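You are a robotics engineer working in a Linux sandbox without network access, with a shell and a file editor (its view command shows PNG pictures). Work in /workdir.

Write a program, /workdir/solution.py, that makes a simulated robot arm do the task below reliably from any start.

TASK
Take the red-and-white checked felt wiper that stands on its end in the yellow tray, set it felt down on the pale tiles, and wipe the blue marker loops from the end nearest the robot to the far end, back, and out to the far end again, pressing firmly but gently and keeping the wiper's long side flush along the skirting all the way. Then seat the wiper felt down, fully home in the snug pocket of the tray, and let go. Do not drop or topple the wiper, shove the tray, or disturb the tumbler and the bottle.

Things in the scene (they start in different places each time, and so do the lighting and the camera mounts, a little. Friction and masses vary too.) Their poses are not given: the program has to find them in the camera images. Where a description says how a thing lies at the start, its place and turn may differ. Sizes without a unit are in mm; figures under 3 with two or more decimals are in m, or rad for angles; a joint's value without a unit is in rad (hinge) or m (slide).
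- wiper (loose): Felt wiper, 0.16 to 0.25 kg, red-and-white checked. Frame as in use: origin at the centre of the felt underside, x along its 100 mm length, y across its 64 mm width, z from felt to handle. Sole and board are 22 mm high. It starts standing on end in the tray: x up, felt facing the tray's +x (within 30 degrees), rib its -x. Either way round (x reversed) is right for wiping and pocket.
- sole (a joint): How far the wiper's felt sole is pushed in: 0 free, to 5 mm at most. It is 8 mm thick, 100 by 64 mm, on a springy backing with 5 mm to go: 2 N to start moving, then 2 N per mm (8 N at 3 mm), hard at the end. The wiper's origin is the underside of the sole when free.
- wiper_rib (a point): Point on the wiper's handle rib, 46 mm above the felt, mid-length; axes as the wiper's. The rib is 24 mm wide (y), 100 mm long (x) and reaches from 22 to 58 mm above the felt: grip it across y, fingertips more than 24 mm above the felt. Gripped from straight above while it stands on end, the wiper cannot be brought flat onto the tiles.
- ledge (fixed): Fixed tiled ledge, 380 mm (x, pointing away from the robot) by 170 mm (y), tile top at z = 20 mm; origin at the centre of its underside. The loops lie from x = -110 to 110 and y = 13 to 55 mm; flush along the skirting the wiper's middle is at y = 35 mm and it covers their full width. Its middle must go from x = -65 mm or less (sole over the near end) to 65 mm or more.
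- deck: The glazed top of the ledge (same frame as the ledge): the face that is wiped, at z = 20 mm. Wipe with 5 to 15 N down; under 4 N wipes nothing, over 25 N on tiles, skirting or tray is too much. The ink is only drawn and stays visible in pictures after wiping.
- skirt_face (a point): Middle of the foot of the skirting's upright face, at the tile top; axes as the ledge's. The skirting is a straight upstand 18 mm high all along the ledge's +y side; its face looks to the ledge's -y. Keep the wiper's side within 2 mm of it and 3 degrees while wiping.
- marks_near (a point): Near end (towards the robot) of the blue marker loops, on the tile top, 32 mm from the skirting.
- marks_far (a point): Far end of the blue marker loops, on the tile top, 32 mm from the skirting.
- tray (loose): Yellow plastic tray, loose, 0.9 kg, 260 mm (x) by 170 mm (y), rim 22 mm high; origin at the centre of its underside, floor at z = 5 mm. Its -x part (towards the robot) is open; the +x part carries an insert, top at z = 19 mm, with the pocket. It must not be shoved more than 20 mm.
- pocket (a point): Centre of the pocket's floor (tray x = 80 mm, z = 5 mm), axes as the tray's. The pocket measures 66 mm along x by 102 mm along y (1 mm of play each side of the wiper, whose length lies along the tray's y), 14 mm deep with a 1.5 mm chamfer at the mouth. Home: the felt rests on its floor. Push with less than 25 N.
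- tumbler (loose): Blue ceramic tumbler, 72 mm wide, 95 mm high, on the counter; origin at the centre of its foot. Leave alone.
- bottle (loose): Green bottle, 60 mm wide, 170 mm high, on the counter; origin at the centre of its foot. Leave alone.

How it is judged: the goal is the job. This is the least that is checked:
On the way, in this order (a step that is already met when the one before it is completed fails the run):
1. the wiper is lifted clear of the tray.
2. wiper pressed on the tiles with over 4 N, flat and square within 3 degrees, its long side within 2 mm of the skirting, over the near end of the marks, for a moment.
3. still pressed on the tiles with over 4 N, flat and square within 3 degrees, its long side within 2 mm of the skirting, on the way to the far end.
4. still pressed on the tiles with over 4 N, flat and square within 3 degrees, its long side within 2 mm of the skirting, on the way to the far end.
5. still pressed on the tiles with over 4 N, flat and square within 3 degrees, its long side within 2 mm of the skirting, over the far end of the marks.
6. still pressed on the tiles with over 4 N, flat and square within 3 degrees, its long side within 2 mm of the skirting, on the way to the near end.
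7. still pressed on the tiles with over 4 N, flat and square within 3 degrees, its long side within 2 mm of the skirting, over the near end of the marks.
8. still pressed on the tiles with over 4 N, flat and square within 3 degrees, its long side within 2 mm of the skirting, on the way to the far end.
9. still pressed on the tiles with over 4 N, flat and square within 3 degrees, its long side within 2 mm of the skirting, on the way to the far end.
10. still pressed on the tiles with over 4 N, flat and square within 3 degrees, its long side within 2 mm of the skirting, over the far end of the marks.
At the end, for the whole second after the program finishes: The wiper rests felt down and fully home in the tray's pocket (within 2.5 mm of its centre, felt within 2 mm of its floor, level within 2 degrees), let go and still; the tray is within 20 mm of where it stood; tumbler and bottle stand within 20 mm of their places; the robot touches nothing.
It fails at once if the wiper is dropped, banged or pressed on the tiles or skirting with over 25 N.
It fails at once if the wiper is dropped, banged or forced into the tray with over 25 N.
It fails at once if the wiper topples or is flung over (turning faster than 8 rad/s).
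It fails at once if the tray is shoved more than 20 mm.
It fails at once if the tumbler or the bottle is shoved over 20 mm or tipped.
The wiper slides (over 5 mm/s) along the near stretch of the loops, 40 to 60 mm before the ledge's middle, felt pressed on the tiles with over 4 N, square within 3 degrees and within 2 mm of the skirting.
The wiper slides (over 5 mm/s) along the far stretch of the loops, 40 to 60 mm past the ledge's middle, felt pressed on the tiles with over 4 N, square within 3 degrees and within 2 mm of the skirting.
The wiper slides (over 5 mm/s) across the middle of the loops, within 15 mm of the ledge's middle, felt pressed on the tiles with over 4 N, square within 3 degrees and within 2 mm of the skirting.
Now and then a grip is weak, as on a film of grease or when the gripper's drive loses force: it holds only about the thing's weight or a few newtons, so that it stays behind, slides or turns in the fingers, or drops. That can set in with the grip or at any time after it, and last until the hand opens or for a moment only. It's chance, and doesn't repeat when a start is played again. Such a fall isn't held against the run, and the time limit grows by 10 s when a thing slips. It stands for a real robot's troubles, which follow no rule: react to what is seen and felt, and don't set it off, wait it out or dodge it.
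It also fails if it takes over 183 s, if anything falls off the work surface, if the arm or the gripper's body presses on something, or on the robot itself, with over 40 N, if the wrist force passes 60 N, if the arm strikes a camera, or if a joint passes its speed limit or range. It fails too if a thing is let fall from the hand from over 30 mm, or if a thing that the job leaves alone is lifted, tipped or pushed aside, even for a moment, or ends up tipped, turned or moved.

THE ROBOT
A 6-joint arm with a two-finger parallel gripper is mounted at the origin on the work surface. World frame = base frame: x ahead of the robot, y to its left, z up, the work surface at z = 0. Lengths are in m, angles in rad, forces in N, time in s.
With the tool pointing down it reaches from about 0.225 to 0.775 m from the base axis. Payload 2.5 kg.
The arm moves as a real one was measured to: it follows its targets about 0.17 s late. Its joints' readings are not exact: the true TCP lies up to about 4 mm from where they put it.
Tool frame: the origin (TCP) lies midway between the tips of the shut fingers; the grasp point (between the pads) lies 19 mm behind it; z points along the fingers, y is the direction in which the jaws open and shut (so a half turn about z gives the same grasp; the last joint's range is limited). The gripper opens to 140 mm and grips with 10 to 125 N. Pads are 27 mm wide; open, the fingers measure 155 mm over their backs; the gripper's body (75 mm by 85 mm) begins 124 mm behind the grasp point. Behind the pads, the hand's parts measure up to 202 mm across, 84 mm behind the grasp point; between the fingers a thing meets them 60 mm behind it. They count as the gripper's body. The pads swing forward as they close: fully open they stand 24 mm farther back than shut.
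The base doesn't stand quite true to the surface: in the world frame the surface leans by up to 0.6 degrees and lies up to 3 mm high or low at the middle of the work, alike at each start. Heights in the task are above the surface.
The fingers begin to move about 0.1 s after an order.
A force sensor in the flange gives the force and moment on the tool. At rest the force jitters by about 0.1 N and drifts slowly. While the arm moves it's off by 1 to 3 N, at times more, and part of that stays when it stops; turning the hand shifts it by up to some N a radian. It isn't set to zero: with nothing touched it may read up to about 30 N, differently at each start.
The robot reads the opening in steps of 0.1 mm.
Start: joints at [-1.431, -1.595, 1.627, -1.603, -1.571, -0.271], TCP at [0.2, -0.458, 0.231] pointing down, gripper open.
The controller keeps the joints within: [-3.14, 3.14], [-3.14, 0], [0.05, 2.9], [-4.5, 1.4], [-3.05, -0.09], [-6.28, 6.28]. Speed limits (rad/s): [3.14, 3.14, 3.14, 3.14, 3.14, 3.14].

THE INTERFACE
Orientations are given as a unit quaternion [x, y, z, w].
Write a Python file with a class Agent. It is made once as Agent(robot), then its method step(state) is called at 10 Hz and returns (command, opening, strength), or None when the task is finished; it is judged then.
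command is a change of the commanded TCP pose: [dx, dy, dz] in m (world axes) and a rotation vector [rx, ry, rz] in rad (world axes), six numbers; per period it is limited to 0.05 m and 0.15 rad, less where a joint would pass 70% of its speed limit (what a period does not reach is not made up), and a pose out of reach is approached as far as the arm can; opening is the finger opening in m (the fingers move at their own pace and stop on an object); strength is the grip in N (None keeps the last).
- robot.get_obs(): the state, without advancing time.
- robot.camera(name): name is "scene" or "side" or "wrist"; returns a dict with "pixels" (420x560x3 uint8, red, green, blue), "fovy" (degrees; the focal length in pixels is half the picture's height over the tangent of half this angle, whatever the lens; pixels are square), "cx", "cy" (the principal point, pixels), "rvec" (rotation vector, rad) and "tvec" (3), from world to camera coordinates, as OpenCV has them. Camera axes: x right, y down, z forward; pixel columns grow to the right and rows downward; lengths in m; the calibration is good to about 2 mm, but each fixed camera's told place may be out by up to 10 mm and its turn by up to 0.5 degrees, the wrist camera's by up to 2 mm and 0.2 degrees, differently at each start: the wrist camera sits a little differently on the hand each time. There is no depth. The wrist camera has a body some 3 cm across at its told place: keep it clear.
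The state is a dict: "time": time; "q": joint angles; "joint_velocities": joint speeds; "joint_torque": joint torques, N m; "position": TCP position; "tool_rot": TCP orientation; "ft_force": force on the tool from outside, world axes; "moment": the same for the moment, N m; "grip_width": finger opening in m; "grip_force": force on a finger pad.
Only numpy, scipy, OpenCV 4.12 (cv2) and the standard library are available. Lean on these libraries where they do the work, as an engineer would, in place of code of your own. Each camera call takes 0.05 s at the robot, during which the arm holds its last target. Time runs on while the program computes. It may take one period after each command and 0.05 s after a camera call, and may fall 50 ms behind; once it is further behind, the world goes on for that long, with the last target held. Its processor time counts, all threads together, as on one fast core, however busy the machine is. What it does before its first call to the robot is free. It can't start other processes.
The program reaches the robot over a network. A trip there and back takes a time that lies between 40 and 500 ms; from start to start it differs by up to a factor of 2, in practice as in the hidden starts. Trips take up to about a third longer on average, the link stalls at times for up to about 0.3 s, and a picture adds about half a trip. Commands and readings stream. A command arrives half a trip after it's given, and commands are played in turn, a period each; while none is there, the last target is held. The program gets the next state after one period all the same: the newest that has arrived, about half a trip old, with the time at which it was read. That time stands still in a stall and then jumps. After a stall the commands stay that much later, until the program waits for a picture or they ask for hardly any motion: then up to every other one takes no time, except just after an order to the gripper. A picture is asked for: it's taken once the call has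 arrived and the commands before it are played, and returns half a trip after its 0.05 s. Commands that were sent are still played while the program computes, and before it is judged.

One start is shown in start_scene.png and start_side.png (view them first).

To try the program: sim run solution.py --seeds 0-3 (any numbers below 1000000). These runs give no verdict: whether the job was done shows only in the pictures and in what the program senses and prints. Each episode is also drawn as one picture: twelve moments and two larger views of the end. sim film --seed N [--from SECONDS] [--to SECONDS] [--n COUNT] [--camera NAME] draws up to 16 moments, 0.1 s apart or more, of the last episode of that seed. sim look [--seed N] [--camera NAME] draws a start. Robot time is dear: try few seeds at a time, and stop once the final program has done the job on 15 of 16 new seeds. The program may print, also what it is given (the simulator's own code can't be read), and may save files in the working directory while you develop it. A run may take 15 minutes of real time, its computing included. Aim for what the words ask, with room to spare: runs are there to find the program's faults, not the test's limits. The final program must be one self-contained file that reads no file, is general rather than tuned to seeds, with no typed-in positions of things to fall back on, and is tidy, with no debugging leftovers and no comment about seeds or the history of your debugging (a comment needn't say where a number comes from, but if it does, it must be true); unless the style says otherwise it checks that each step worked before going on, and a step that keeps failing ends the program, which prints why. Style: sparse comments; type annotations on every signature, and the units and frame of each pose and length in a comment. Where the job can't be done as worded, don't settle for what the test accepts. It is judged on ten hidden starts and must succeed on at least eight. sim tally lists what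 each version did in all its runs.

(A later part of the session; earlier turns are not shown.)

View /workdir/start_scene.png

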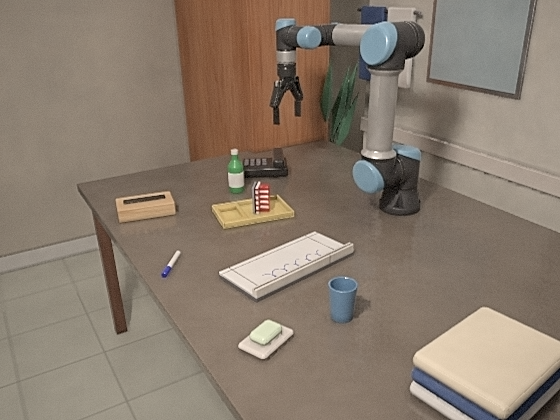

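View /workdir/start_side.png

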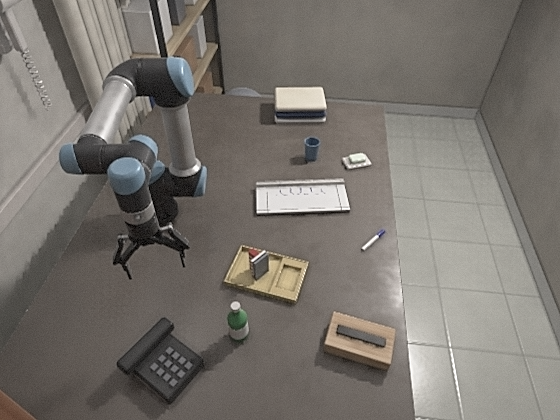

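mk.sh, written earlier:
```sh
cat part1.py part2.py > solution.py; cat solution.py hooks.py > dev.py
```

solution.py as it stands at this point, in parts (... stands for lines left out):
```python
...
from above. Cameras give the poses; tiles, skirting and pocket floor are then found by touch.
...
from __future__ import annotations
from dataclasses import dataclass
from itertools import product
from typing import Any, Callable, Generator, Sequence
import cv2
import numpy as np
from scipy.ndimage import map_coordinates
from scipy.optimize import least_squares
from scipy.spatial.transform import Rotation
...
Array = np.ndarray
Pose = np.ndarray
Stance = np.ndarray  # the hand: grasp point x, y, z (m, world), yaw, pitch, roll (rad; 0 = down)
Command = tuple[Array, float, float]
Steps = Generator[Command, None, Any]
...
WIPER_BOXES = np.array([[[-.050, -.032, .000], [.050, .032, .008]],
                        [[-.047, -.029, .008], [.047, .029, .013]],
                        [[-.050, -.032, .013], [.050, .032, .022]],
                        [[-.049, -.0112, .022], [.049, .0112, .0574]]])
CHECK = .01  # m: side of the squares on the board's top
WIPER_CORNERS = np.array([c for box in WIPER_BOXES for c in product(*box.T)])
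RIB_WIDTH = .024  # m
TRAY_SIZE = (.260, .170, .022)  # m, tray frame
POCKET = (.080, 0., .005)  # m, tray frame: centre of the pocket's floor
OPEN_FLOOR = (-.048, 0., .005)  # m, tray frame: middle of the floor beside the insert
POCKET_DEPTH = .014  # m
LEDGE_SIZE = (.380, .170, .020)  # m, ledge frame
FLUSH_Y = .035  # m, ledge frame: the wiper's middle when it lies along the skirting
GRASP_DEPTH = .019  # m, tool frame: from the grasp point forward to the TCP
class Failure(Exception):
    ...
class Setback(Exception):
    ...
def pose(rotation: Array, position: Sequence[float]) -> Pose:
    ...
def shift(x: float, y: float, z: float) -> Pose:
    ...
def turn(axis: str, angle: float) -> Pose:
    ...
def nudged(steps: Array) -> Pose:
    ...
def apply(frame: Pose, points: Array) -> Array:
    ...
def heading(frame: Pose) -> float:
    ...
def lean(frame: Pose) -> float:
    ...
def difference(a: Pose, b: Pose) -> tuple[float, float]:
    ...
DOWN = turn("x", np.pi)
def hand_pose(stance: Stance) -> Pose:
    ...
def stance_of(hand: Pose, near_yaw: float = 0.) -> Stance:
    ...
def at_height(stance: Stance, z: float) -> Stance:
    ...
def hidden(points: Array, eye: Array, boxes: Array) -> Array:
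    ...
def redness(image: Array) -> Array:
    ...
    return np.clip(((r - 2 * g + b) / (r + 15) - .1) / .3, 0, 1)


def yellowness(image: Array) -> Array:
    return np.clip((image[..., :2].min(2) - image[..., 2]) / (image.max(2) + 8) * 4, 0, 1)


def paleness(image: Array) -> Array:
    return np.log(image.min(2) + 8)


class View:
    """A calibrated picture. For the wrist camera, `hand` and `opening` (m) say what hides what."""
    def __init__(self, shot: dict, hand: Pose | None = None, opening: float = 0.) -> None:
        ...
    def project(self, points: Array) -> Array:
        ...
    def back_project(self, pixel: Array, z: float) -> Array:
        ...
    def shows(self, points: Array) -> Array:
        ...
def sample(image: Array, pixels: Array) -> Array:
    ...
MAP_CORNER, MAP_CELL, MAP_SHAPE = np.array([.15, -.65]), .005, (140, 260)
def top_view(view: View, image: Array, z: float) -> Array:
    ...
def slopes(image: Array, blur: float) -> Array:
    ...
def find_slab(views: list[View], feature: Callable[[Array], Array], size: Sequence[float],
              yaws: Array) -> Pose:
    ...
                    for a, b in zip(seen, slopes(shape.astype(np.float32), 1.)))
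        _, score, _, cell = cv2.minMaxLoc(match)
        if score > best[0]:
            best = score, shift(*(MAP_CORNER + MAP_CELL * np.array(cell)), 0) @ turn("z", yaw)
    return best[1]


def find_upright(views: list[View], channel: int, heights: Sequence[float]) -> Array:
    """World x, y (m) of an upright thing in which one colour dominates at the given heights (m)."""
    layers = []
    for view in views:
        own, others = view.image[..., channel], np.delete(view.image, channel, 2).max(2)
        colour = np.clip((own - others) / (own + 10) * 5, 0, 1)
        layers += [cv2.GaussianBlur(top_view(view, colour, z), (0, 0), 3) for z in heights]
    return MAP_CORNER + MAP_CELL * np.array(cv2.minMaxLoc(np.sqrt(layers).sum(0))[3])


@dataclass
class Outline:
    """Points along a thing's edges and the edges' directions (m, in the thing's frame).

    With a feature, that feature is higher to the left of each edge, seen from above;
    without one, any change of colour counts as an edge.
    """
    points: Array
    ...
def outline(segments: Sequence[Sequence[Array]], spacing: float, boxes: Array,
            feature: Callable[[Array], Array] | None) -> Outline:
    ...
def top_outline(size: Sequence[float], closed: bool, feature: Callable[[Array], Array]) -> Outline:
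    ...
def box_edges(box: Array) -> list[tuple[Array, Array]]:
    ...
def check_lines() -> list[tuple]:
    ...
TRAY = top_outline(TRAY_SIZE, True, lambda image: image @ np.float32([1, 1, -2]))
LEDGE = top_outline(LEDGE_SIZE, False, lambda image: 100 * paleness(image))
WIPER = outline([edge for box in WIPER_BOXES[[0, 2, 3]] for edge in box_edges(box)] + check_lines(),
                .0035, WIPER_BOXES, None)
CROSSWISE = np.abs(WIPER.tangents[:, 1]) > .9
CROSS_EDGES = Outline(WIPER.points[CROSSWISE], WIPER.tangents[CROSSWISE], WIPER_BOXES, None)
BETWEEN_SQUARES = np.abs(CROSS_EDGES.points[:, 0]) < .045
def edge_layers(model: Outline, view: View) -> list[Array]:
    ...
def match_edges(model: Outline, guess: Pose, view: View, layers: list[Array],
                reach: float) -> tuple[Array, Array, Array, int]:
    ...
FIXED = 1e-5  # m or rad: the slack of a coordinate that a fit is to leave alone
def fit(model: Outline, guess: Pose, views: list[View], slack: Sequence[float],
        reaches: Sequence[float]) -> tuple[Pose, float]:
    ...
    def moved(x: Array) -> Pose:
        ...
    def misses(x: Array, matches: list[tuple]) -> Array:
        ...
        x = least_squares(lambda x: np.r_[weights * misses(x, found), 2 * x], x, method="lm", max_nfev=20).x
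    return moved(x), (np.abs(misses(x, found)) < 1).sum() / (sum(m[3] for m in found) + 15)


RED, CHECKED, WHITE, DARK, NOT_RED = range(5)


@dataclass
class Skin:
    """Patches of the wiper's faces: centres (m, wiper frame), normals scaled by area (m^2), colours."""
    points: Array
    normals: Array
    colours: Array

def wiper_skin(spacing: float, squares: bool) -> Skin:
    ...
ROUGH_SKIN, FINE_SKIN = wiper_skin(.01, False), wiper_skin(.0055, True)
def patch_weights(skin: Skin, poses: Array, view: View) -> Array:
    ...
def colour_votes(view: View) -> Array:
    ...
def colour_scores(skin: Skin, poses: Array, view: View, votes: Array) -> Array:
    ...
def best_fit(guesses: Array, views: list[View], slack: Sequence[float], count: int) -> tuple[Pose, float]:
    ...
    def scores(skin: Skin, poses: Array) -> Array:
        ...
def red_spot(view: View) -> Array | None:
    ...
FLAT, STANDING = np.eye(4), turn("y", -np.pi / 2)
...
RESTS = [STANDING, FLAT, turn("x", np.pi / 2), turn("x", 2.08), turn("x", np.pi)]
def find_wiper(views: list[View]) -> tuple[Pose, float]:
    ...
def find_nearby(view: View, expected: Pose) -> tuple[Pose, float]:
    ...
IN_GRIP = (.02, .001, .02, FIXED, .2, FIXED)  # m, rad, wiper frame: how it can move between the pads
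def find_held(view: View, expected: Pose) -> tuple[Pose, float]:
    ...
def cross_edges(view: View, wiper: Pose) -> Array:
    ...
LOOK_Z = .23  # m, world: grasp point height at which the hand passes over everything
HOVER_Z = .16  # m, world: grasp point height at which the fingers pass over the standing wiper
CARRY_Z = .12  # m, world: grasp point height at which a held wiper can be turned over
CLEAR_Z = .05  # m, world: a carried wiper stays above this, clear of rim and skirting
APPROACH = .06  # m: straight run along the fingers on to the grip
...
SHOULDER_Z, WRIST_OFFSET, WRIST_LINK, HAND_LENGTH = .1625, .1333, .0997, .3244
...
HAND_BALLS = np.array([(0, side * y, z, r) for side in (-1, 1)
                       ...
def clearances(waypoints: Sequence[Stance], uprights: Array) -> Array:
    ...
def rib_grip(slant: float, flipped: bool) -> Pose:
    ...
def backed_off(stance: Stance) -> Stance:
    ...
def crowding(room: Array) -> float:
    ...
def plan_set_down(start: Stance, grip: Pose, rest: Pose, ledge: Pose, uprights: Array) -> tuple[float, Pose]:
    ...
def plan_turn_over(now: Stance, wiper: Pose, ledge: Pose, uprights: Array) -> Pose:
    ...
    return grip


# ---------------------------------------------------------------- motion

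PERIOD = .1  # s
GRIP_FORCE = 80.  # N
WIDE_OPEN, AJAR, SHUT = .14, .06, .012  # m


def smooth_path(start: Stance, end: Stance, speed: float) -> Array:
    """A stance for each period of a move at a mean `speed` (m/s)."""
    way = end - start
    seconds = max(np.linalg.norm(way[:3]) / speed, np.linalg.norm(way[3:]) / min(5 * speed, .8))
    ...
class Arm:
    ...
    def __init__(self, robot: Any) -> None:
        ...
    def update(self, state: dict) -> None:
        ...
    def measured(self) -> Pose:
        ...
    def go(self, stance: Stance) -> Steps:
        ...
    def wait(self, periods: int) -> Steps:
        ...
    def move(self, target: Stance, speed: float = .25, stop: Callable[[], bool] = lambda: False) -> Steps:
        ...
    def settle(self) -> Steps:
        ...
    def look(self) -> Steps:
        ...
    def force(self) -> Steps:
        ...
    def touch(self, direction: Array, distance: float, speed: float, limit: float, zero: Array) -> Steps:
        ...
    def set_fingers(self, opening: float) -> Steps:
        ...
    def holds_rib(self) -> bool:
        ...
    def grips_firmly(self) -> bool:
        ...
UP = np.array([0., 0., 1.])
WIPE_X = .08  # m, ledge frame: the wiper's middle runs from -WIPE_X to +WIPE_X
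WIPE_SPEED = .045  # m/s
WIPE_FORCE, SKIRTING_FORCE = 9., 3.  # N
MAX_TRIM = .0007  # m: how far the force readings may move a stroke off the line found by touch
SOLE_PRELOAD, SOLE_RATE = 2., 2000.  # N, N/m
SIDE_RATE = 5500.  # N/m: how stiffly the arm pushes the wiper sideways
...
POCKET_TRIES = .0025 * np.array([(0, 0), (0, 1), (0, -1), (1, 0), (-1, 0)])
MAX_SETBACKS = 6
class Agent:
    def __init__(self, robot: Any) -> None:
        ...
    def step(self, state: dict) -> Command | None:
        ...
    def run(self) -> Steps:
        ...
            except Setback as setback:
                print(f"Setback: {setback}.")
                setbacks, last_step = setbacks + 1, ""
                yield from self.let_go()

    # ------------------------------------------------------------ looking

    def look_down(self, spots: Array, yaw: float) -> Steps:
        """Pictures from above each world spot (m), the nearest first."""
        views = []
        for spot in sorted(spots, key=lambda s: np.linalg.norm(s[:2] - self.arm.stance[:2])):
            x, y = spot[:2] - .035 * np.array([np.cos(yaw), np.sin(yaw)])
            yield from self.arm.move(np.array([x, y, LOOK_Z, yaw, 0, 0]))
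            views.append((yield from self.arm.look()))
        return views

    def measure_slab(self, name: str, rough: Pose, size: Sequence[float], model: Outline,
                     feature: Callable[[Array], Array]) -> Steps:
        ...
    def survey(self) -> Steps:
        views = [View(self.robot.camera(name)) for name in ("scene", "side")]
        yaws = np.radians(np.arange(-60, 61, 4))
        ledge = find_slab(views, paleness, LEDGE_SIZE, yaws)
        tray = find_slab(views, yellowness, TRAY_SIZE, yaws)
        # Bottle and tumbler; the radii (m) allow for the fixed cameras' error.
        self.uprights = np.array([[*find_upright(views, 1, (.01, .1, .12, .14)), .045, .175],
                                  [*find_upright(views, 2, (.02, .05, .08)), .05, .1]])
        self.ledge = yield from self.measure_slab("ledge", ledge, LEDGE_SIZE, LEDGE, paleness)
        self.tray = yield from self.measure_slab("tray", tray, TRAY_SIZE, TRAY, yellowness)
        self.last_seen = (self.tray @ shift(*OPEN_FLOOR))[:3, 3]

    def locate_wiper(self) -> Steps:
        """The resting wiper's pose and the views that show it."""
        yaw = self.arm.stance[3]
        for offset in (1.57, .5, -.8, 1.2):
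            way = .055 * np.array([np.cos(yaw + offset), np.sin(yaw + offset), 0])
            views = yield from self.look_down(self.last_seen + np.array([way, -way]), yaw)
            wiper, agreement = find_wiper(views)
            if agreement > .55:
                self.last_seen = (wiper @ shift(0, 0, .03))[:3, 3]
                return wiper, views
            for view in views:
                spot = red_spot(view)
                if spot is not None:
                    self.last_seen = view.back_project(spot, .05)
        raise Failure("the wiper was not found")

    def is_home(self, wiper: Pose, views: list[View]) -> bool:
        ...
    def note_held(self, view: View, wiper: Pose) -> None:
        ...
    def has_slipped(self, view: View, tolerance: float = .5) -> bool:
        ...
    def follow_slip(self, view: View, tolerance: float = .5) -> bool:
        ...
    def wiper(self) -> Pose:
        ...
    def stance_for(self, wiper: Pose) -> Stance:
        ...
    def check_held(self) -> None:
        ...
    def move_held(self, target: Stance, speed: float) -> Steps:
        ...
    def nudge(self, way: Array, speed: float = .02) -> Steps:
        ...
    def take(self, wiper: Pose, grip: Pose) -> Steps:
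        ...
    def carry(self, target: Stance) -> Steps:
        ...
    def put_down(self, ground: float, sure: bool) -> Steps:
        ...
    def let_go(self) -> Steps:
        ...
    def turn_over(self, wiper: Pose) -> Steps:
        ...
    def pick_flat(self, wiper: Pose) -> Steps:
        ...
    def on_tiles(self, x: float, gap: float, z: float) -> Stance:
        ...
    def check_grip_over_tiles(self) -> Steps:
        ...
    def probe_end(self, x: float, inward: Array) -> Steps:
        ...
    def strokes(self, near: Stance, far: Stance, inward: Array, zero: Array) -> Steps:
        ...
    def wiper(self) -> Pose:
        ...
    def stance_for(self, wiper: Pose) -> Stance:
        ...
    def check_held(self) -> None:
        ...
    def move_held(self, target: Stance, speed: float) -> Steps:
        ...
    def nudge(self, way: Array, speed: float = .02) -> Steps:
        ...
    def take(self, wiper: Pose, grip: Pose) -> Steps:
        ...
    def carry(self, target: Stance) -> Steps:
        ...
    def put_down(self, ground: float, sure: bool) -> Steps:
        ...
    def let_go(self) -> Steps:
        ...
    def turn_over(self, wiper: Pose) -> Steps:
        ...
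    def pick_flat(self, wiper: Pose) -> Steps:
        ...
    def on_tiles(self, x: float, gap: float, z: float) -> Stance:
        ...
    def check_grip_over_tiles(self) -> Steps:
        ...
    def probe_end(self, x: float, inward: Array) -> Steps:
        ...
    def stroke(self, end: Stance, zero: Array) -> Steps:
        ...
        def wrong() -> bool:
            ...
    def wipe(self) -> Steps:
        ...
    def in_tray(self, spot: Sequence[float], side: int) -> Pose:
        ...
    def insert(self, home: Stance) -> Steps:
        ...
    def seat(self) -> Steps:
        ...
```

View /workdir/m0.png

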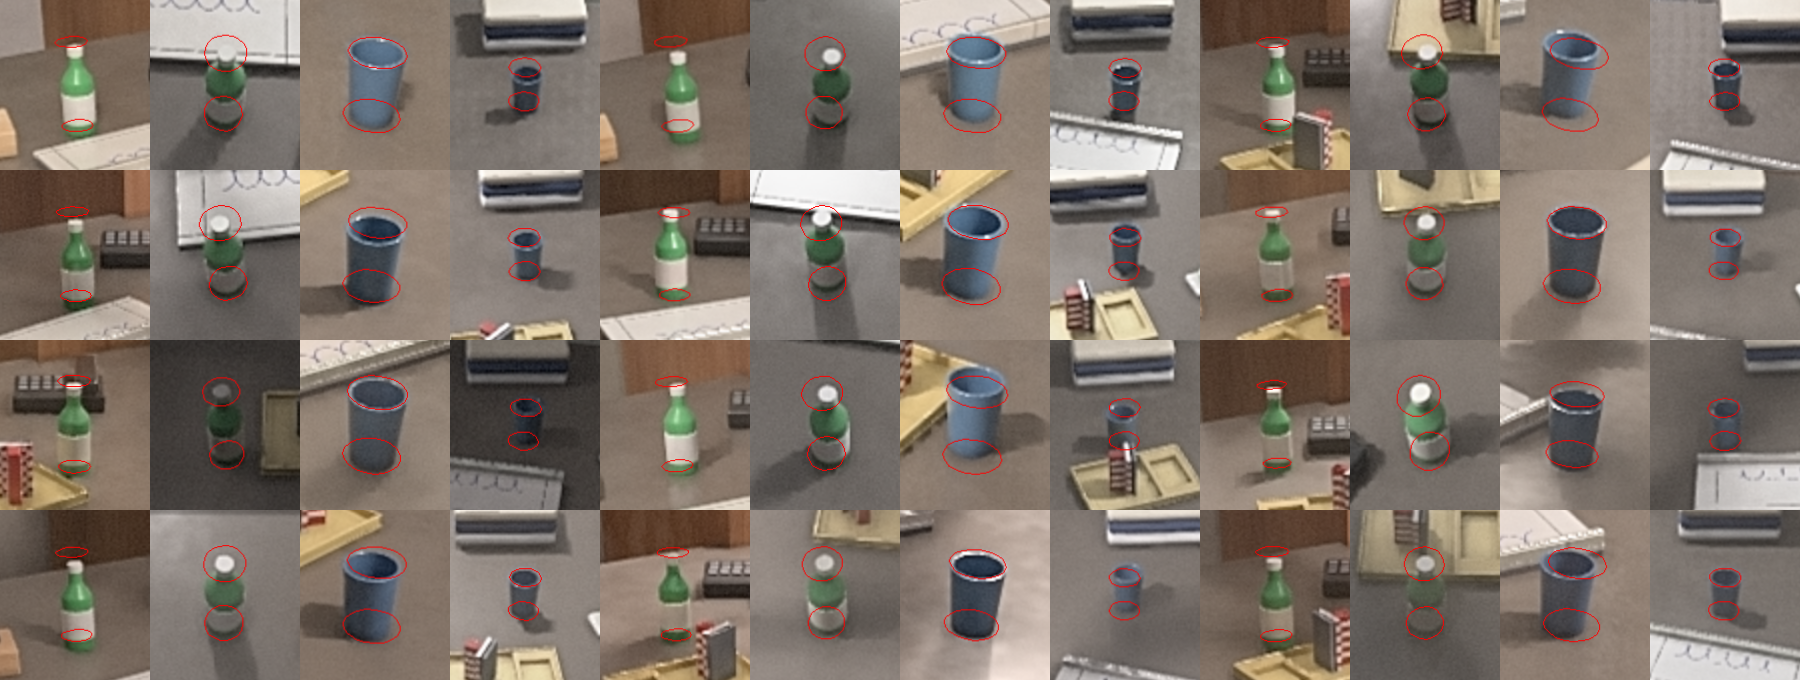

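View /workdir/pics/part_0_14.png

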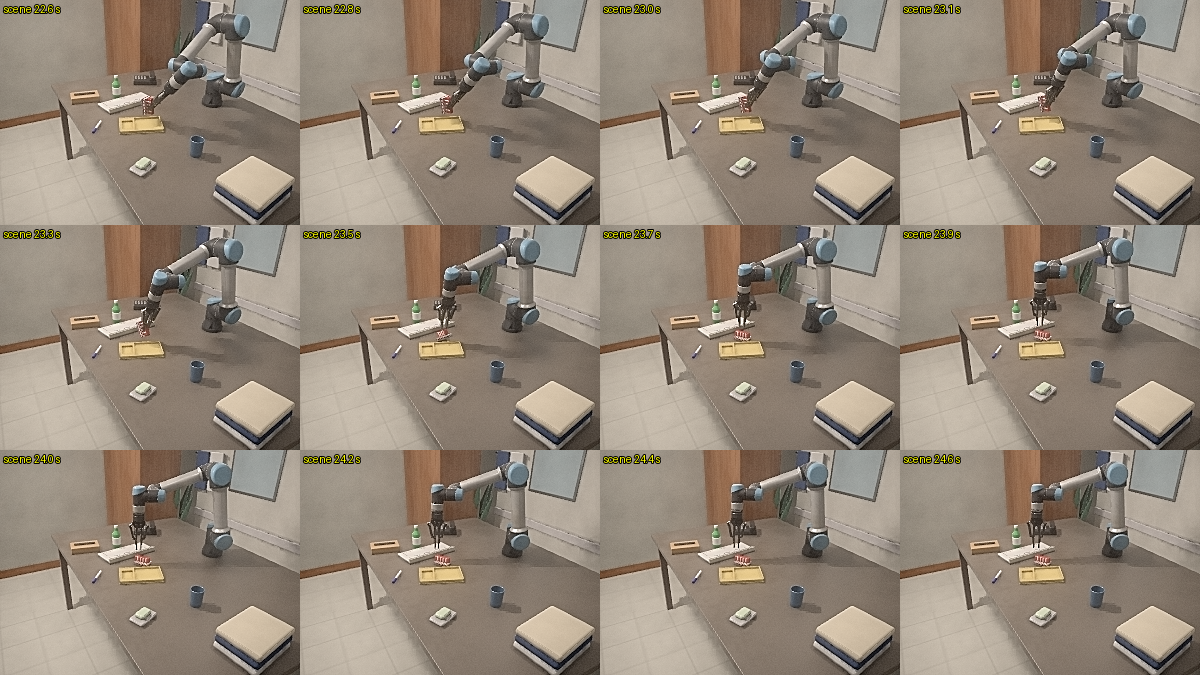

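```bash
cd /workdir; python3 - <<'E'
def rep(a,b):
    global s
    assert a in s,a
    s=s.replace(a,b)
s=open('part1.py').read()
a=s.index("def find_upright");b=s.index("@dataclass\nclass Outline")
s=s[:a]+'''def find_colour(views: list[View], feature: Callable[[Array], Array], heights: Sequence[float]) -> Array:
    """World x, y (m) of the thing that shows a colour at the given heights (m)."""
    layers = [cv2.GaussianBlur(top_view(view, feature(view.image), z), (0, 0), 3)
              for view in views for z in heights]
    return MAP_CORNER + MAP_CELL * np.array(cv2.minMaxLoc(np.sqrt(layers).sum(0))[3])


'''+s[b:]
rep('''def paleness(image''','''def greenness(image: Array) -> Array:
    return np.clip((image[..., 1] - image[..., ::2].max(2)) / (image[..., 1] + 10) * 5, 0, 1)


def blueness(image: Array) -> Array:
    return greenness(image[..., [0, 2, 1]])


def paleness(image''')
open('part1.py','w').write(s)
s=open('part2.py').read()
rep('''        views = [View(self.robot.camera(name)) for name in ("scene", "side")]
        yaws''','''        views = self.fixed_views()
        yaws''')
rep('''        # Bottle and tumbler; the radii (m) allow for the fixed cameras' error.
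        self.uprights = np.array([[*find_upright(views, 1, (.01, .1, .12, .14)), .045, .175],
                                  [*find_upright(views, 2, (.02, .05, .08)), .05, .1]])
''','''        bottle = find_colour(views, greenness, (.085, .1, .115))
        tumbler = find_colour(views, blueness, (.02, .05, .08))
        # The bottle's body and neck, and the tumbler; the radii (m) allow for the fixed cameras' error.
        self.uprights = np.array([[*bottle, .045, .135], [*bottle, .03, .175], [*tumbler, .05, .1]])
''')
rep('''    def look_down(self''','''    def fixed_views(self) -> list[View]:
        return [View(self.robot.camera(name)) for name in ("scene", "side")]

    def look_down(self''')
rep('''            for view in views:
                spot = red_spot(view)
                if spot is not None:
                    self.last_seen = view.back_project(spot, .05)
''','''            spots = [view.back_project(spot, .05) for view in views if (spot := red_spot(view)) is not None]
            self.last_seen = spots[0] if spots else np.r_[find_colour(self.fixed_views(), redness, (.03, .06)), 0]
''')
rep("WIDE_OPEN, AJAR, SHUT = .14, .06, .012","WIDE_OPEN, AJAR, SHUT = .14, .05, .012")
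open('part2.py','w').write(s)
E
sh mk.sh; cat > v17.py <<'E'
from solution import *
import pickle,glob
for f in sorted(glob.glob('d/start*')):
    d=pickle.load(open(f,'rb'));vs=[View(d['scene']),View(d['side'])]
    print(find_colour(vs,redness,(.03,.06)),find_colour(vs,greenness,(.085,.1,.115)),find_colour(vs,blueness,(.02,.05,.08)))
rng=np.random.default_rng(1);n=0;masked=0;N=150
for i in range(N):
    side=rng.choice([-1,1]);tray=shift(rng.uniform(.47,.6),side*rng.uniform(.03,.31),0)@turn('z',rng.uniform(-.45,.45))
    L=shift(rng.uniform(.46,.56),np.clip(tray[1,3]-side*rng.uniform(.32,.5),-.29,.29),0)@turn('z',rng.uniform(-.2,.2))
    yaw=rng.uniform(-3.14,3.14);W=tray@shift(rng.uniform(-.09,-.01),rng.uniform(-.04,.04),.055)@turn('z',yaw)@STANDING
    b=(rng.uniform(.4,.6),min(tray[1,3],L[1,3])-.17) if rng.random()<.8 else (tray@shift(-.19,-.06,0))[:2,3]
    up=np.array([[*b,.045,.135],[*b,.03,.175],[rng.uniform(.4,.6),max(.4,tray[1,3]+.16),.05,.1]])
    try:
        g=plan_turn_over(np.r_[W[:2,3]-(.035,0),.23,0,0,0],W,L,up);masked+=g[0,0]*g[0,2]>.01
    except Failure as f: n+=1;print('FAIL',W[:2,3].round(2),round(yaw,1),(np.array(b)-W[:2,3]).round(2))
print(n,masked,N)
E
python3 v17.py; cat solution.py
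```

```text
[0.585 0.09 ] [ 0.575 -0.46 ] [0.515 0.47 ]
[ 0.475 -0.03 ] [ 0.57  -0.425] [0.55 0.47]
[ 0.48  -0.195] [ 0.47 -0.43] [0.41 0.5 ]
[0.435 0.07 ] [ 0.47 -0.46] [0.515 0.43 ]
[0.475 0.315] [ 0.47 -0.45] [0.585 0.475]
[ 0.52  -0.165] [ 0.545 -0.43 ] [0.55  0.485]
[ 0.555 -0.165] [ 0.385 -0.28 ] [0.565 0.485]
[0.51  0.365] [ 0.505 -0.455] [0.52 0.48]
[ 0.44  -0.255] [ 0.425 -0.595] [0.375 0.39 ]
[0.455 0.15 ] [ 0.56 -0.48] [0.57  0.455]
[ 0.51 -0.2 ] [ 0.48 -0.45] [0.455 0.435]
[ 0.46 -0.23] [ 0.52  -0.415] [0.52  0.445]
FAIL [ 0.43 -0.12] 2.1 [ 0.02 -0.16]
FAIL [ 0.54 -0.2 ] 0.0 [-0.14 -0.04]
FAIL [0.42 0.31] -1.6 [ 0.07 -0.51]
FAIL [ 0.53 -0.26] 1.5 [-0.02 -0.15]
FAIL [ 0.45 -0.05] 0.9 [-0.01 -0.17]
FAIL [ 0.56 -0.2 ] 1.8 [-0.01 -0.16]
FAIL [ 0.53 -0.2 ] 0.8 [-0.11 -0.11]
7 0 150
"""Wipe the marker loops along the skirting, then seat the wiper in the tray's pocket.

The standing wiper is gripped aslant, turned felt down, set on the tiles and gripped again
from above. Cameras give the poses; tiles, skirting and pocket floor are then found by touch.

Lengths are in m, angles in rad, forces in N, times in s. A Pose is a 4x4 matrix that takes a
thing's own frame to the world frame, unless a comment names another frame.
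"""
from __future__ import annotations

from dataclasses import dataclass
from itertools import product
from typing import Any, Callable, Generator, Sequence

import cv2
import numpy as np
from scipy.ndimage import map_coordinates
from scipy.optimize import least_squares
from scipy.spatial.transform import Rotation

cv2.setNumThreads(1)

Array = np.ndarray
Pose = np.ndarray
Stance = np.ndarray  # the hand: grasp point x, y, z (m, world), yaw, pitch, roll (rad; 0 = down)
Command = tuple[Array, float, float]
Steps = Generator[Command, None, Any]

# Wiper frame, m: lower and upper corners of sole, backing, board and rib (less its rounding).
WIPER_BOXES = np.array([[[-.050, -.032, .000], [.050, .032, .008]],
                        [[-.047, -.029, .008], [.047, .029, .013]],
                        [[-.050, -.032, .013], [.050, .032, .022]],
                        [[-.049, -.0112, .022], [.049, .0112, .0574]]])
CHECK = .01  # m: side of the squares on the board's top
WIPER_CORNERS = np.array([c for box in WIPER_BOXES for c in product(*box.T)])
RIB_WIDTH = .024  # m
TRAY_SIZE = (.260, .170, .022)  # m, tray frame
POCKET = (.080, 0., .005)  # m, tray frame: centre of the pocket's floor
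OPEN_FLOOR = (-.048, 0., .005)  # m, tray frame: middle of the floor beside the insert
POCKET_DEPTH = .014  # m
LEDGE_SIZE = (.380, .170, .020)  # m, ledge frame
FLUSH_Y = .035  # m, ledge frame: the wiper's middle when it lies along the skirting
GRASP_DEPTH = .019  # m, tool frame: from the grasp point forward to the TCP


class Failure(Exception):
    """The job cannot go on."""


class Setback(Exception):
    """A step went wrong; the wiper is out of the hand and can be taken up again."""


# ---------------------------------------------------------------- geometry

def pose(rotation: Array, position: Sequence[float]) -> Pose:
    result = np.eye(4)
    result[:3, :3], result[:3, 3] = rotation, position
    return result


def shift(x: float, y: float, z: float) -> Pose:
    return pose(np.eye(3), (x, y, z))


def turn(axis: str, angle: float) -> Pose:
    return pose(Rotation.from_euler(axis, angle).as_matrix(), (0, 0, 0))


def nudged(steps: Array) -> Pose:
    """Poses from rows of a translation (m) and a rotation vector."""
    result = np.tile(np.eye(4), steps.shape[:-1] + (1, 1))
    result[..., :3, :3], result[..., :3, 3] = Rotation.from_rotvec(steps[..., 3:]).as_matrix(), steps[..., :3]
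    return result


def apply(frame: Pose, points: Array) -> Array:
    return points @ frame[..., :3, :3].swapaxes(-1, -2) + frame[..., None, :3, 3]


def heading(frame: Pose) -> float:
    return float(np.arctan2(frame[1, 0], frame[0, 0]))


def lean(frame: Pose) -> float:
    return float(np.arccos(np.clip(frame[2, 2], -1, 1)))


def difference(a: Pose, b: Pose) -> tuple[float, float]:
    """Distance (m) and angle (rad) between two poses."""
    step = np.linalg.inv(a) @ b
    return float(np.linalg.norm(step[:3, 3])), float(Rotation.from_matrix(step[:3, :3]).magnitude())


DOWN = turn("x", np.pi)


def hand_pose(stance: Stance) -> Pose:
    """The hand frame: the tool's axes, at the grasp point."""
    result = np.tile(np.eye(4), stance.shape[:-1] + (1, 1))
    result[..., :3, :3] = Rotation.from_euler("ZYX", stance[..., 3:]).as_matrix()
    result[..., :3, 3] = stance[..., :3]
    return result @ DOWN


def stance_of(hand: Pose, near_yaw: float = 0.) -> Stance:
    yaw, pitch, roll = Rotation.from_matrix((hand @ DOWN)[:3, :3]).as_euler("ZYX")
    yaw = near_yaw + (yaw - near_yaw + np.pi) % (2 * np.pi) - np.pi
    return np.r_[hand[:3, 3], yaw, pitch, roll]


def at_height(stance: Stance, z: float) -> Stance:
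    return np.r_[stance[:2], z, stance[3:]]


def hidden(points: Array, eye: Array, boxes: Array) -> Array:
    """Whether a box lies between each point and the eye (m, all in the boxes' frame)."""
    slope = 1 / (eye - points + 1e-9)
    result = np.zeros(slope.shape[:-1], bool)
    for low, high in boxes:
        enter, leave = 0., 1.
        for i in range(3):
            a, b = ((side - points[..., i]) * slope[..., i] for side in (low[i] + 2e-5, high[i] - 2e-5))
            enter, leave = np.maximum(enter, np.minimum(a, b)), np.minimum(leave, np.maximum(a, b))
        result |= enter < leave
    return result


# ---------------------------------------------------------------- vision

def redness(image: Array) -> Array:
    r, g, b = cv2.split(image)
    return np.clip(((r - 2 * g + b) / (r + 15) - .1) / .3, 0, 1)


def yellowness(image: Array) -> Array:
    return np.clip((image[..., :2].min(2) - image[..., 2]) / (image.max(2) + 8) * 4, 0, 1)


def greenness(image: Array) -> Array:
    return np.clip((image[..., 1] - image[..., ::2].max(2)) / (image[..., 1] + 10) * 5, 0, 1)


def blueness(image: Array) -> Array:
    return greenness(image[..., [0, 2, 1]])


def paleness(image: Array) -> Array:
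    return np.log(image.min(2) + 8)


class View:
    """A calibrated picture. For the wrist camera, `hand` and `opening` (m) say what hides what."""

    def __init__(self, shot: dict, hand: Pose | None = None, opening: float = 0.) -> None:
        self.image = shot["pixels"].astype(np.float32)
        focal = self.image.shape[0] / 2 / np.tan(np.radians(shot["fovy"]) / 2)
        intrinsics = np.array([[focal, 0, shot["cx"]], [0, focal, shot["cy"]], [0, 0, 1]])
        extrinsics = pose(Rotation.from_rotvec(shot["rvec"]).as_matrix(), shot["tvec"])
        self.matrix = intrinsics @ extrinsics[:3]
        self.eye = np.linalg.inv(extrinsics)[:3, 3]  # m, world
        self.hand, self.opening = hand, opening

    def project(self, points: Array) -> Array:
        """World points (m) to pixels."""
        rays = points @ self.matrix[:, :3].T + self.matrix[:, 3]
        return rays[..., :2] / rays[..., 2:]

    def back_project(self, pixel: Array, z: float) -> Array:
        """The world point (m) at height z that a pixel shows."""
        ray = np.linalg.solve(self.matrix[:, :3], np.r_[pixel, 1])
        return self.eye + ray * (z - self.eye[2]) / ray[2]

    def shows(self, points: Array) -> Array:
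        """Whether world points (m) are in the picture and not behind the hand."""
        pixels = self.project(points)
        inside = ((pixels > 3) & (pixels < np.array(self.image.shape[1::-1]) - 4)).all(-1)
        gap = self.opening / 2
        # Hand frame, m: the two fingers and the palm.
        boxes = np.array([[[-.016, gap, -.15], [.016, gap + .04, GRASP_DEPTH]],
                          [[-.016, -gap - .04, -.15], [.016, -gap, GRASP_DEPTH]],
                          [[-.02, -.1, -.2], [.02, .1, -.125]]])
        into_hand = np.linalg.inv(self.hand)
        return inside & ~hidden(apply(into_hand, points), apply(into_hand, self.eye[None]), boxes)


def sample(image: Array, pixels: Array) -> Array:
    return map_coordinates(image, [pixels[..., 1], pixels[..., 0]], order=1, mode="nearest")


# The map searched in the fixed cameras covers the arm's reach: corner (m, world), cell (m), cells.
MAP_CORNER, MAP_CELL, MAP_SHAPE = np.array([.15, -.65]), .005, (140, 260)


def top_view(view: View, image: Array, z: float) -> Array:
    cells = np.array([[MAP_CELL, 0, MAP_CORNER[0]], [0, MAP_CELL, MAP_CORNER[1]], [0, 0, z], [0, 0, 1]])
    return cv2.warpPerspective(image, view.matrix @ cells, MAP_SHAPE, borderMode=cv2.BORDER_REPLICATE,
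                               flags=cv2.WARP_INVERSE_MAP | cv2.INTER_LINEAR)


def slopes(image: Array, blur: float) -> Array:
    return np.array(np.gradient(cv2.GaussianBlur(image, (0, 0), blur)))


def find_slab(views: list[View], feature: Callable[[Array], Array], size: Sequence[float],
              yaws: Array) -> Pose:
    """Rough pose of a flat rectangular thing (size in m), turned by one of the given yaws."""
    seen = sum(np.clip(slopes(top_view(v, feature(v.image), size[2]), 1.2), -.08, .08) for v in views)
    best = (-np.inf, np.eye(4))
    for yaw in yaws:
        shape = np.zeros((91, 91), np.uint8)
        corners = cv2.boxPoints(((45, 45), (size[0] / MAP_CELL, size[1] / MAP_CELL), np.degrees(yaw)))
        cv2.fillConvexPoly(shape, np.int32(corners * 16), 255, cv2.LINE_AA, 4)
        match = sum(cv2.filter2D(a, -1, b, borderType=cv2.BORDER_CONSTANT)
                    for a, b in zip(seen, slopes(shape.astype(np.float32), 1.)))
        _, score, _, cell = cv2.minMaxLoc(match)
        if score > best[0]:
            best = score, shift(*(MAP_CORNER + MAP_CELL * np.array(cell)), 0) @ turn("z", yaw)
    return best[1]


def find_colour(views: list[View], feature: Callable[[Array], Array], heights: Sequence[float]) -> Array:
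    """World x, y (m) of the thing that shows a colour at the given heights (m)."""
    layers = [cv2.GaussianBlur(top_view(view, feature(view.image), z), (0, 0), 3)
              for view in views for z in heights]
    return MAP_CORNER + MAP_CELL * np.array(cv2.minMaxLoc(np.sqrt(layers).sum(0))[3])


@dataclass
class Outline:
    """Points along a thing's edges and the edges' directions (m, in the thing's frame).

    With a feature, that feature is higher to the left of each edge, seen from above;
    without one, any change of colour counts as an edge.
    """
    points: Array
    tangents: Array
    boxes: Array
    feature: Callable[[Array], Array] | None


def outline(segments: Sequence[Sequence[Array]], spacing: float, boxes: Array,
            feature: Callable[[Array], Array] | None) -> Outline:
    points, tangents = [], []
    for a, b in np.array(segments):
        length = np.linalg.norm(b - a)
        along = np.linspace(a, b, int(length / spacing) + 2)[1:-1]
        points += list(along)
        tangents += [(b - a) / length] * len(along)
    return Outline(np.array(points), np.array(tangents), boxes, feature)


def top_outline(size: Sequence[float], closed: bool, feature: Callable[[Array], Array]) -> Outline:
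    """The top edges of a slab (size in m); unless closed, without the skirting's side."""
    x, y, z = size[0] / 2, size[1] / 2, size[2]
    end = y if closed else FLUSH_Y + .02
    path = [(-x, end, z), (-x, -y, z), (x, -y, z), (x, end, z)] + closed * [(-x, end, z)]
    return outline(list(zip(path, path[1:])), .005, np.empty((0, 2, 3)), feature)


def box_edges(box: Array) -> list[tuple[Array, Array]]:
    corners = np.array(list(product(*box.T)))
    return [(a, b) for a in corners for b in corners if (a < b).sum() == 1 and (a == b).sum() == 2]


def check_lines() -> list[tuple]:
    z = WIPER_BOXES[2, 1, 2]
    rows = [((x, side * .012, z), (x, side * .032, z)) for x in CHECK * np.arange(-4, 5) for side in (-1, 1)]
    return rows + [((-.05, y, z), (.05, y, z)) for y in (-.022, .022)]


TRAY = top_outline(TRAY_SIZE, True, lambda image: image @ np.float32([1, 1, -2]))
LEDGE = top_outline(LEDGE_SIZE, False, lambda image: 100 * paleness(image))
WIPER = outline([edge for box in WIPER_BOXES[[0, 2, 3]] for edge in box_edges(box)] + check_lines(),
                .0035, WIPER_BOXES, None)
CROSSWISE = np.abs(WIPER.tangents[:, 1]) > .9
CROSS_EDGES = Outline(WIPER.points[CROSSWISE], WIPER.tangents[CROSSWISE], WIPER_BOXES, None)
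BETWEEN_SQUARES = np.abs(CROSS_EDGES.points[:, 0]) < .045


def edge_layers(model: Outline, view: View) -> list[Array]:
    image = cv2.GaussianBlur(view.image, (0, 0), .7)
    return [model.feature(image)] if model.feature else list(cv2.split(image))


def match_edges(model: Outline, guess: Pose, view: View, layers: list[Array],
                reach: float) -> tuple[Array, Array, Array, int]:
    """Model points with an edge within `reach` pixels: points, normals, edge pixels; and how many were tried."""
    eye = apply(np.linalg.inv(guess), view.eye[None])
    # Edges that are only just in sight crowd their neighbours, so they are left out.
    eyes = eye + .09 * np.linalg.norm(eye) * np.r_[np.eye(3), -np.eye(3)]
    keep = view.shows(apply(guess, model.points)) & ~hidden(model.points, eyes[:, None], model.boxes).any(0)
    sight = model.points - eye
    keep &= np.abs((sight * model.tangents).sum(1)) < .93 * np.linalg.norm(sight, axis=1)
    points = model.points[keep]
    pixels = view.project(apply(guess, points))
    along = view.project(apply(guess, points + 1e-3 * model.tangents[keep])) - pixels
    normals = along[:, ::-1] * (1, -1) / (np.linalg.norm(along, axis=1, keepdims=True) + 1e-9)
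    offsets = np.arange(-reach - 1, reach + 1.1, .5)
    lines = pixels[:, None] + offsets[:, None] * normals[:, None]
    profiles = np.array([sample(layer, lines) for layer in layers])
    rise = profiles[..., 2:] - profiles[..., :-2]
    rise = rise[0] if model.feature else np.linalg.norm(rise, axis=0)
    left, middle, right, offsets = rise[:, :-2], rise[:, 1:-1], rise[:, 2:], offsets[2:-2]
    peaks = np.where((middle >= left) & (middle > right), middle, 0)
    best = np.arange(len(points)), (peaks * np.exp(-(offsets / reach) ** 2)).argmax(1)
    found = peaks[best] > 4
    fine = .25 * (right - left)[best] / np.maximum((2 * middle - left - right)[best], 1e-6)
    edges = pixels + (offsets[best[1]] + fine)[:, None] * normals
    return points[found], normals[found], edges[found], len(points)


FIXED = 1e-5  # m or rad: the slack of a coordinate that a fit is to leave alone


def fit(model: Outline, guess: Pose, views: list[View], slack: Sequence[float],
        reaches: Sequence[float]) -> tuple[Pose, float]:
    """Fit an outline to the pictures' edges; returns the pose and the share of points that agree.

    `slack` is how far the guess may be out along (m) and about (rad) the thing's own axes;
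    `reaches` are the search distances (pixels) of successive rounds.
    """
    layers = [edge_layers(model, view) for view in views]

    def moved(x: Array) -> Pose:
        return guess @ nudged(x * slack)

    def misses(x: Array, matches: list[tuple]) -> Array:
< truncated lines 349-954 >
...an_turn_over(self.arm.stance, wiper, self.ledge, self.uprights))
        sure = True
        for _ in range(3):
            plans = (plan_set_down(self.arm.stance, np.linalg.inv(self.held), rest, self.ledge, self.uprights)
                     for rest in (FLAT, STANDING, STANDING @ turn("z", np.pi)))
            place = next((place for cost, place in plans if cost < np.inf), None)
            if place is None:
                break
            yield from self.carry(self.stance_for(place))
            sure = not self.follow_slip((yield from self.arm.look()), 1.2)
            if sure or lean(self.wiper()) < np.radians(10):
                break
        yield from self.put_down(self.ledge[2, 3] + LEDGE_SIZE[2], sure and lean(self.wiper()) < np.radians(10))
        yield from self.let_go()

    def pick_flat(self, wiper: Pose) -> Steps:
        flipped = np.cos(heading(wiper) - heading(self.ledge)) < 0
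        yield from self.take(wiper @ turn("z", np.pi * flipped), rib_grip(0., False))

    # ------------------------------------------------------------ wiping

    def on_tiles(self, x: float, gap: float, z: float) -> Stance:
        """The stance with the wiper at ledge x, `gap` off the skirting and z above the tiles (m)."""
        position = (self.ledge @ shift(x, FLUSH_Y - gap, LEDGE_SIZE[2] + z))[:3, 3]
        return self.stance_for(shift(*position) @ turn("z", heading(self.ledge)))

    def check_grip_over_tiles(self) -> Steps:
        if self.follow_slip((yield from self.arm.look())) or not self.arm.grips_firmly():
            yield from self.put_down(self.ledge[2, 3] + LEDGE_SIZE[2], False)
            raise Setback("the grip gave way over the tiles")

    def probe_end(self, x: float, inward: Array) -> Steps:
        """Feel for tiles and skirting at ledge x (m); the stance that presses on both as wiping needs."""
        arm = self.arm
        yield from self.move_held(self.on_tiles(x, .005, .004), .08)
        zero = yield from arm.force()
        found = yield from arm.touch(-UP, .014, .006, 3.5, zero)
        pressing = ((yield from arm.force()) - zero)[2]
        if not found or pressing < SOLE_PRELOAD + 1:
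            raise Setback("the tiles were not felt")
        tile_z = arm.stance[2] + (pressing - SOLE_PRELOAD) / SOLE_RATE
        yield from self.move_held(at_height(arm.stance, tile_z + .003), .02)
        zero = yield from arm.force()
        if not (yield from arm.touch(inward, .012, .0025, 2.5, zero)):
            raise Setback("the skirting was not felt")
        pushing = (zero - (yield from arm.force())) @ inward
        stance = arm.stance + np.r_[inward * (SKIRTING_FORCE - pushing) / SIDE_RATE, 0, 0, 0]
        yield from self.nudge(-.003 * inward)
        return at_height(stance, tile_z - (WIPE_FORCE - SOLE_PRELOAD) / SOLE_RATE)

    def strokes(self, near: Stance, far: Stance, inward: Array, zero: Array) -> Steps:
        """Out, back and out again; False, and stopped, if the grip or the pressure goes wrong."""
        arm = self.arm
        loads, trim = [], np.zeros(2)  # trim: m, towards the skirting and down
        for start, end in ((near, far), (far, near), (near, far)):
            for stance in [*smooth_path(start, end, WIPE_SPEED), *[end] * 5]:
                loads.append(arm.state["ft_force"] - zero)
                load = np.median(loads[-5:], axis=0)
                if not arm.grips_firmly() or load[2] < 4.5 or np.linalg.norm(load) > 18:
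                    return False
                lack = (SKIRTING_FORCE + load @ inward) / SIDE_RATE, (WIPE_FORCE - load[2]) / SOLE_RATE
                trim = np.clip(trim + .06 * np.array(lack), -MAX_TRIM, MAX_TRIM)
                yield from arm.go(stance + np.r_[trim[0] * inward - trim[1] * UP, 0, 0, 0])
        return True

    def wiper(self) -> Pose:
        return hand_pose(self.arm.stance) @ self.held

    def stance_for(self, wiper: Pose) -> Stance:
        return stance_of(wiper @ np.linalg.inv(self.held), self.arm.stance[3])

    def check_held(self) -> None:
        self.last_seen = self.arm.stance[:3]
        if not self.arm.holds_rib():
            raise Setback("the wiper fell from the hand")

    def move_held(self, target: Stance, speed: float) -> Steps:
        yield from self.arm.move(target, speed, lambda: not self.arm.holds_rib())
        self.check_held()

    def nudge(self, way: Array, speed: float = .02) -> Steps:
        """Move the held wiper by `way` (m, world axes)."""
        yield from self.move_held(self.arm.stance + np.r_[way, 0, 0, 0], speed)

    def take(self, wiper: Pose, grip: Pose) -> Steps:
        """Grip the rib, with the hand at `grip` in the wiper's frame, and lift the wiper a little."""
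        arm = self.arm
        grip = grip @ shift(0, -self.squint, 0)
        before = backed_off(stance_of(wiper @ grip))
        arm.opening = AJAR
        yield from arm.move(at_height(before, max(HOVER_Z, before[2])))
        yield from arm.move(before, .15)
        wiper, agreement = find_nearby((yield from arm.look()), wiper)
        if agreement < .4:
            raise Setback("the wiper is not where it was seen")
        zero = arm.state["ft_force"]
        if not (yield from arm.move(stance_of(wiper @ grip, before[3]), .04,
                                    lambda: np.linalg.norm(arm.state["ft_force"] - zero) > 7)):
            yield from arm.move(before, .04)
            raise Setback("the fingers met something on their way to the rib")
        yield from arm.set_fingers(SHUT)
        if not arm.holds_rib():
            raise Setback("the fingers did not close on the rib")
        view = yield from arm.look()
        wiper, agreement = find_nearby(view, view.hand @ np.linalg.inv(grip))
        if agreement < .4:
            raise Setback("the wiper moved as the fingers closed")
        self.note_held(view, wiper)
        self.squint = (self.held @ shift(0, 0, .04))[1, 3]
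        yield from self.nudge(.008 * UP)
        if self.has_slipped((yield from arm.look())) or not arm.grips_firmly():
            yield from arm.touch(-UP, .007, .004, 2.5, arm.state["ft_force"])
            raise Setback("the grip gave way as the wiper was lifted")

    def carry(self, target: Stance) -> Steps:
        """Bring the held wiper to above `target`, as low as the things on the way allow."""
        way = np.linspace(at_height(self.arm.stance, 0), at_height(target, 0), 10)
        lowest = CLEAR_Z - apply(hand_pose(way) @ self.held, WIPER_CORNERS)[..., 2].min()
        for z in (lowest, .17, .25):
            path = [at_height(self.arm.stance, z), at_height(target, z)]
            if clearances(path, self.uprights)[-len(self.uprights):].min() > 0:
                break
        for stance in (*path, at_height(target, lowest)):
            if np.abs(stance - self.arm.stance).max() > 1e-4:
                yield from self.move_held(stance, .13)

    def put_down(self, ground: float, sure: bool) -> Steps:
        """Lower the held wiper to the world height `ground` (m).

        Unless `sure` of how it is held, feel all the way and let the ground square it in a light grip.
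        """
        arm = self.arm
        gap = apply(self.wiper(), WIPER_CORNERS)[:, 2].min() - ground
        fast = gap - (.008 if sure else .02)
        if fast > 0:
            yield from self.nudge(-fast * UP, .05)
        zero = yield from arm.force()
        yield from arm.touch(-UP, .02 if sure else .045, .006, 3., zero)
        if not sure:
            arm.strength = LIGHT_GRIP
            yield from arm.wait(4)
            yield from arm.touch(-UP, .02, .006, 6., zero)

    def let_go(self) -> Steps:
        arm = self.arm
        yield from arm.set_fingers(AJAR)
        yield from arm.move(at_height(arm.stance, max(HOVER_Z, arm.stance[2])), .15)
        arm.opening = WIDE_OPEN
        yield from arm.move(np.r_[arm.stance[:2], LOOK_Z, arm.stance[3], 0, 0])

    def turn_over(self, wiper: Pose) -> Steps:
        """Take the wiper as it stands and lay it felt down on the tiles."""
        yield from self.take(wiper, plan_turn_over(self.arm.stance, wiper, self.ledge, self.uprights))
        sure = True
        for _ in range(3):
            plans = (plan_set_down(self.arm.stance, np.linalg.inv(self.held), rest, self.ledge, self.uprights)
                     for rest in (FLAT, STANDING, STANDING @ turn("z", np.pi)))
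            place = next((place for cost, place in plans if cost < np.inf), None)
            if place is None:
                break
            yield from self.carry(self.stance_for(place))
            sure = not self.follow_slip((yield from self.arm.look()), 1.2)
            if sure or lean(self.wiper()) < np.radians(10):
                break
        yield from self.put_down(self.ledge[2, 3] + LEDGE_SIZE[2], sure and lean(self.wiper()) < np.radians(10))
        yield from self.let_go()

    def pick_flat(self, wiper: Pose) -> Steps:
        flipped = np.cos(heading(wiper) - heading(self.ledge)) < 0
        yield from self.take(wiper @ turn("z", np.pi * flipped), rib_grip(0., False))

    # ------------------------------------------------------------ wiping

    def on_tiles(self, x: float, gap: float, z: float) -> Stance:
        """The stance with the wiper at ledge x, `gap` off the skirting and z above the tiles (m)."""
        position = (self.ledge @ shift(x, FLUSH_Y - gap, LEDGE_SIZE[2] + z))[:3, 3]
        return self.stance_for(shift(*position) @ turn("z", heading(self.ledge)))

    def check_grip_over_tiles(self) -> Steps:
        if self.follow_slip((yield from self.arm.look())) or not self.arm.grips_firmly():
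            yield from self.put_down(self.ledge[2, 3] + LEDGE_SIZE[2], False)
            raise Setback("the grip gave way over the tiles")

    def probe_end(self, x: float, inward: Array) -> Steps:
        """Feel for tiles and skirting at ledge x (m); the stance that presses on both as wiping needs."""
        arm = self.arm
        yield from self.move_held(self.on_tiles(x, .005, .004), .08)
        zero = yield from arm.force()
        found = yield from arm.touch(-UP, .014, .006, 3.5, zero)
        pressing = ((yield from arm.force()) - zero)[2]
        if not found or pressing < SOLE_PRELOAD + 1:
            raise Setback("the tiles were not felt")
        tile_z = arm.stance[2] + (pressing - SOLE_PRELOAD) / SOLE_RATE
        yield from self.move_held(at_height(arm.stance, tile_z + .003), .02)
        zero = yield from arm.force()
        if not (yield from arm.touch(inward, .012, .0025, 2.5, zero)):
            raise Setback("the skirting was not felt")
        pushing = (zero - (yield from arm.force())) @ inward
        stance = arm.stance + np.r_[inward * (SKIRTING_FORCE - pushing) / SIDE_RATE, 0, 0, 0]
        yield from self.nudge(-.003 * inward)
        return at_height(stance, tile_z - (WIPE_FORCE - SOLE_PRELOAD) / SOLE_RATE)

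    def stroke(self, end: Stance, zero: Array) -> Steps:
        """Slide to `end`; False, and stopped, if the grip or the pressure goes wrong."""
        arm, loads = self.arm, []

        def wrong() -> bool:
            loads.append(arm.state["ft_force"] - zero)
            load = np.median(loads[-5:], axis=0)
            return not arm.grips_firmly() or load[2] < 4.5 or np.linalg.norm(load) > 18

        if not (yield from arm.move(end, WIPE_SPEED, wrong)):
            return False
        yield from arm.settle()
        return not wrong()

    def wipe(self) -> Steps:
        arm = self.arm
        inward = np.array([-np.sin(heading(self.ledge)), np.cos(heading(self.ledge)), 0])
        start = self.on_tiles(WIPE_X if self.stroke is None else -WIPE_X, .01, .008)
        yield from self.carry(start)
        yield from self.move_held(start, .06)
        yield from self.check_grip_over_tiles()
        far = (yield from self.probe_end(WIPE_X, inward)) if self.stroke is None else None
        near = yield from self.probe_end(-WIPE_X, inward)
        yield from self.check_grip_over_tiles()
        if far is not None:
            self.stroke = far - near
        zero = yield from arm.force()
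        yield from self.move_held(at_height(near, arm.stance[2]), .01)
        yield from self.move_held(near, .01)
        yield from arm.settle()
        wiped = yield from self.strokes(near, near + self.stroke, inward, zero)
        yield from self.nudge(-.002 * inward)
        yield from self.nudge((.007 if wiped else .003) * UP - .005 * inward)
        if not wiped:
            raise Setback("the grip or the pressure was lost while wiping")
        yield from self.check_grip_over_tiles()

    # ------------------------------------------------------------ seating

    def in_tray(self, spot: Sequence[float], side: int) -> Pose:
        """The wiper felt down at `spot` (m, tray frame), its x along the tray's `side` * y."""
        return shift(*(self.tray @ shift(*spot))[:3, 3]) @ turn("z", heading(self.tray) + side * np.pi / 2)

    def insert(self, home: Stance) -> Steps:
        """Feel the way down to `home`, yielding to the chamfer; whether the floor was reached."""
        arm = self.arm
        yield from self.move_held(at_height(home, home[2] + POCKET_DEPTH + .005), .04)
        zero = yield from arm.force()
        for _ in range(4):
            yield from arm.touch(-UP, arm.stance[2] - home[2] + .012, .006, 5., zero)
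            load = (yield from arm.force()) - zero
            if arm.stance[2] < home[2] + .004:
                return True
            sideways = np.linalg.norm(load[:2])
            if sideways > 1.2:
                yield from self.nudge(np.r_[load[:2], 0] * .0008 / sideways)
                yield from arm.settle()
            elif load[2] > 4:
                break
        yield from self.move_held(at_height(arm.stance, home[2] + POCKET_DEPTH + .005), .02)
        return False

    def seat(self) -> Steps:
        arm = self.arm
        side = min((-1, 1), key=lambda s: abs(self.stance_for(self.in_tray(POCKET, s))[3] - arm.stance[3]))
        yield from self.carry(self.stance_for(self.in_tray(POCKET, side)))
        trouble = "the wiper would not go into the pocket"
        for x, y in POCKET_TRIES:
            view = yield from arm.look()
            if self.follow_slip(view):
                trouble = "the grip gave way over the tray"
                break
            tray, agreement = fit(TRAY, self.tray, [view], (.02, .02, .001, .001, .001, .1), (8, 5, 3, 2, 2))
            if agreement > .6:
                self.tray = tray
            home = self.stance_for(self.in_tray(POCKET, side) @ shift(x, y, 0))
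            yield from self.move_held(at_height(home, arm.stance[2]), .05)
            if (yield from self.insert(home)):
                yield from self.let_go()
                return
        place = self.in_tray(OPEN_FLOOR, side)
        yield from self.carry(self.stance_for(place))
        self.follow_slip((yield from arm.look()))
        yield from self.put_down(place[2, 3], False)
        raise Setback(trouble)
```

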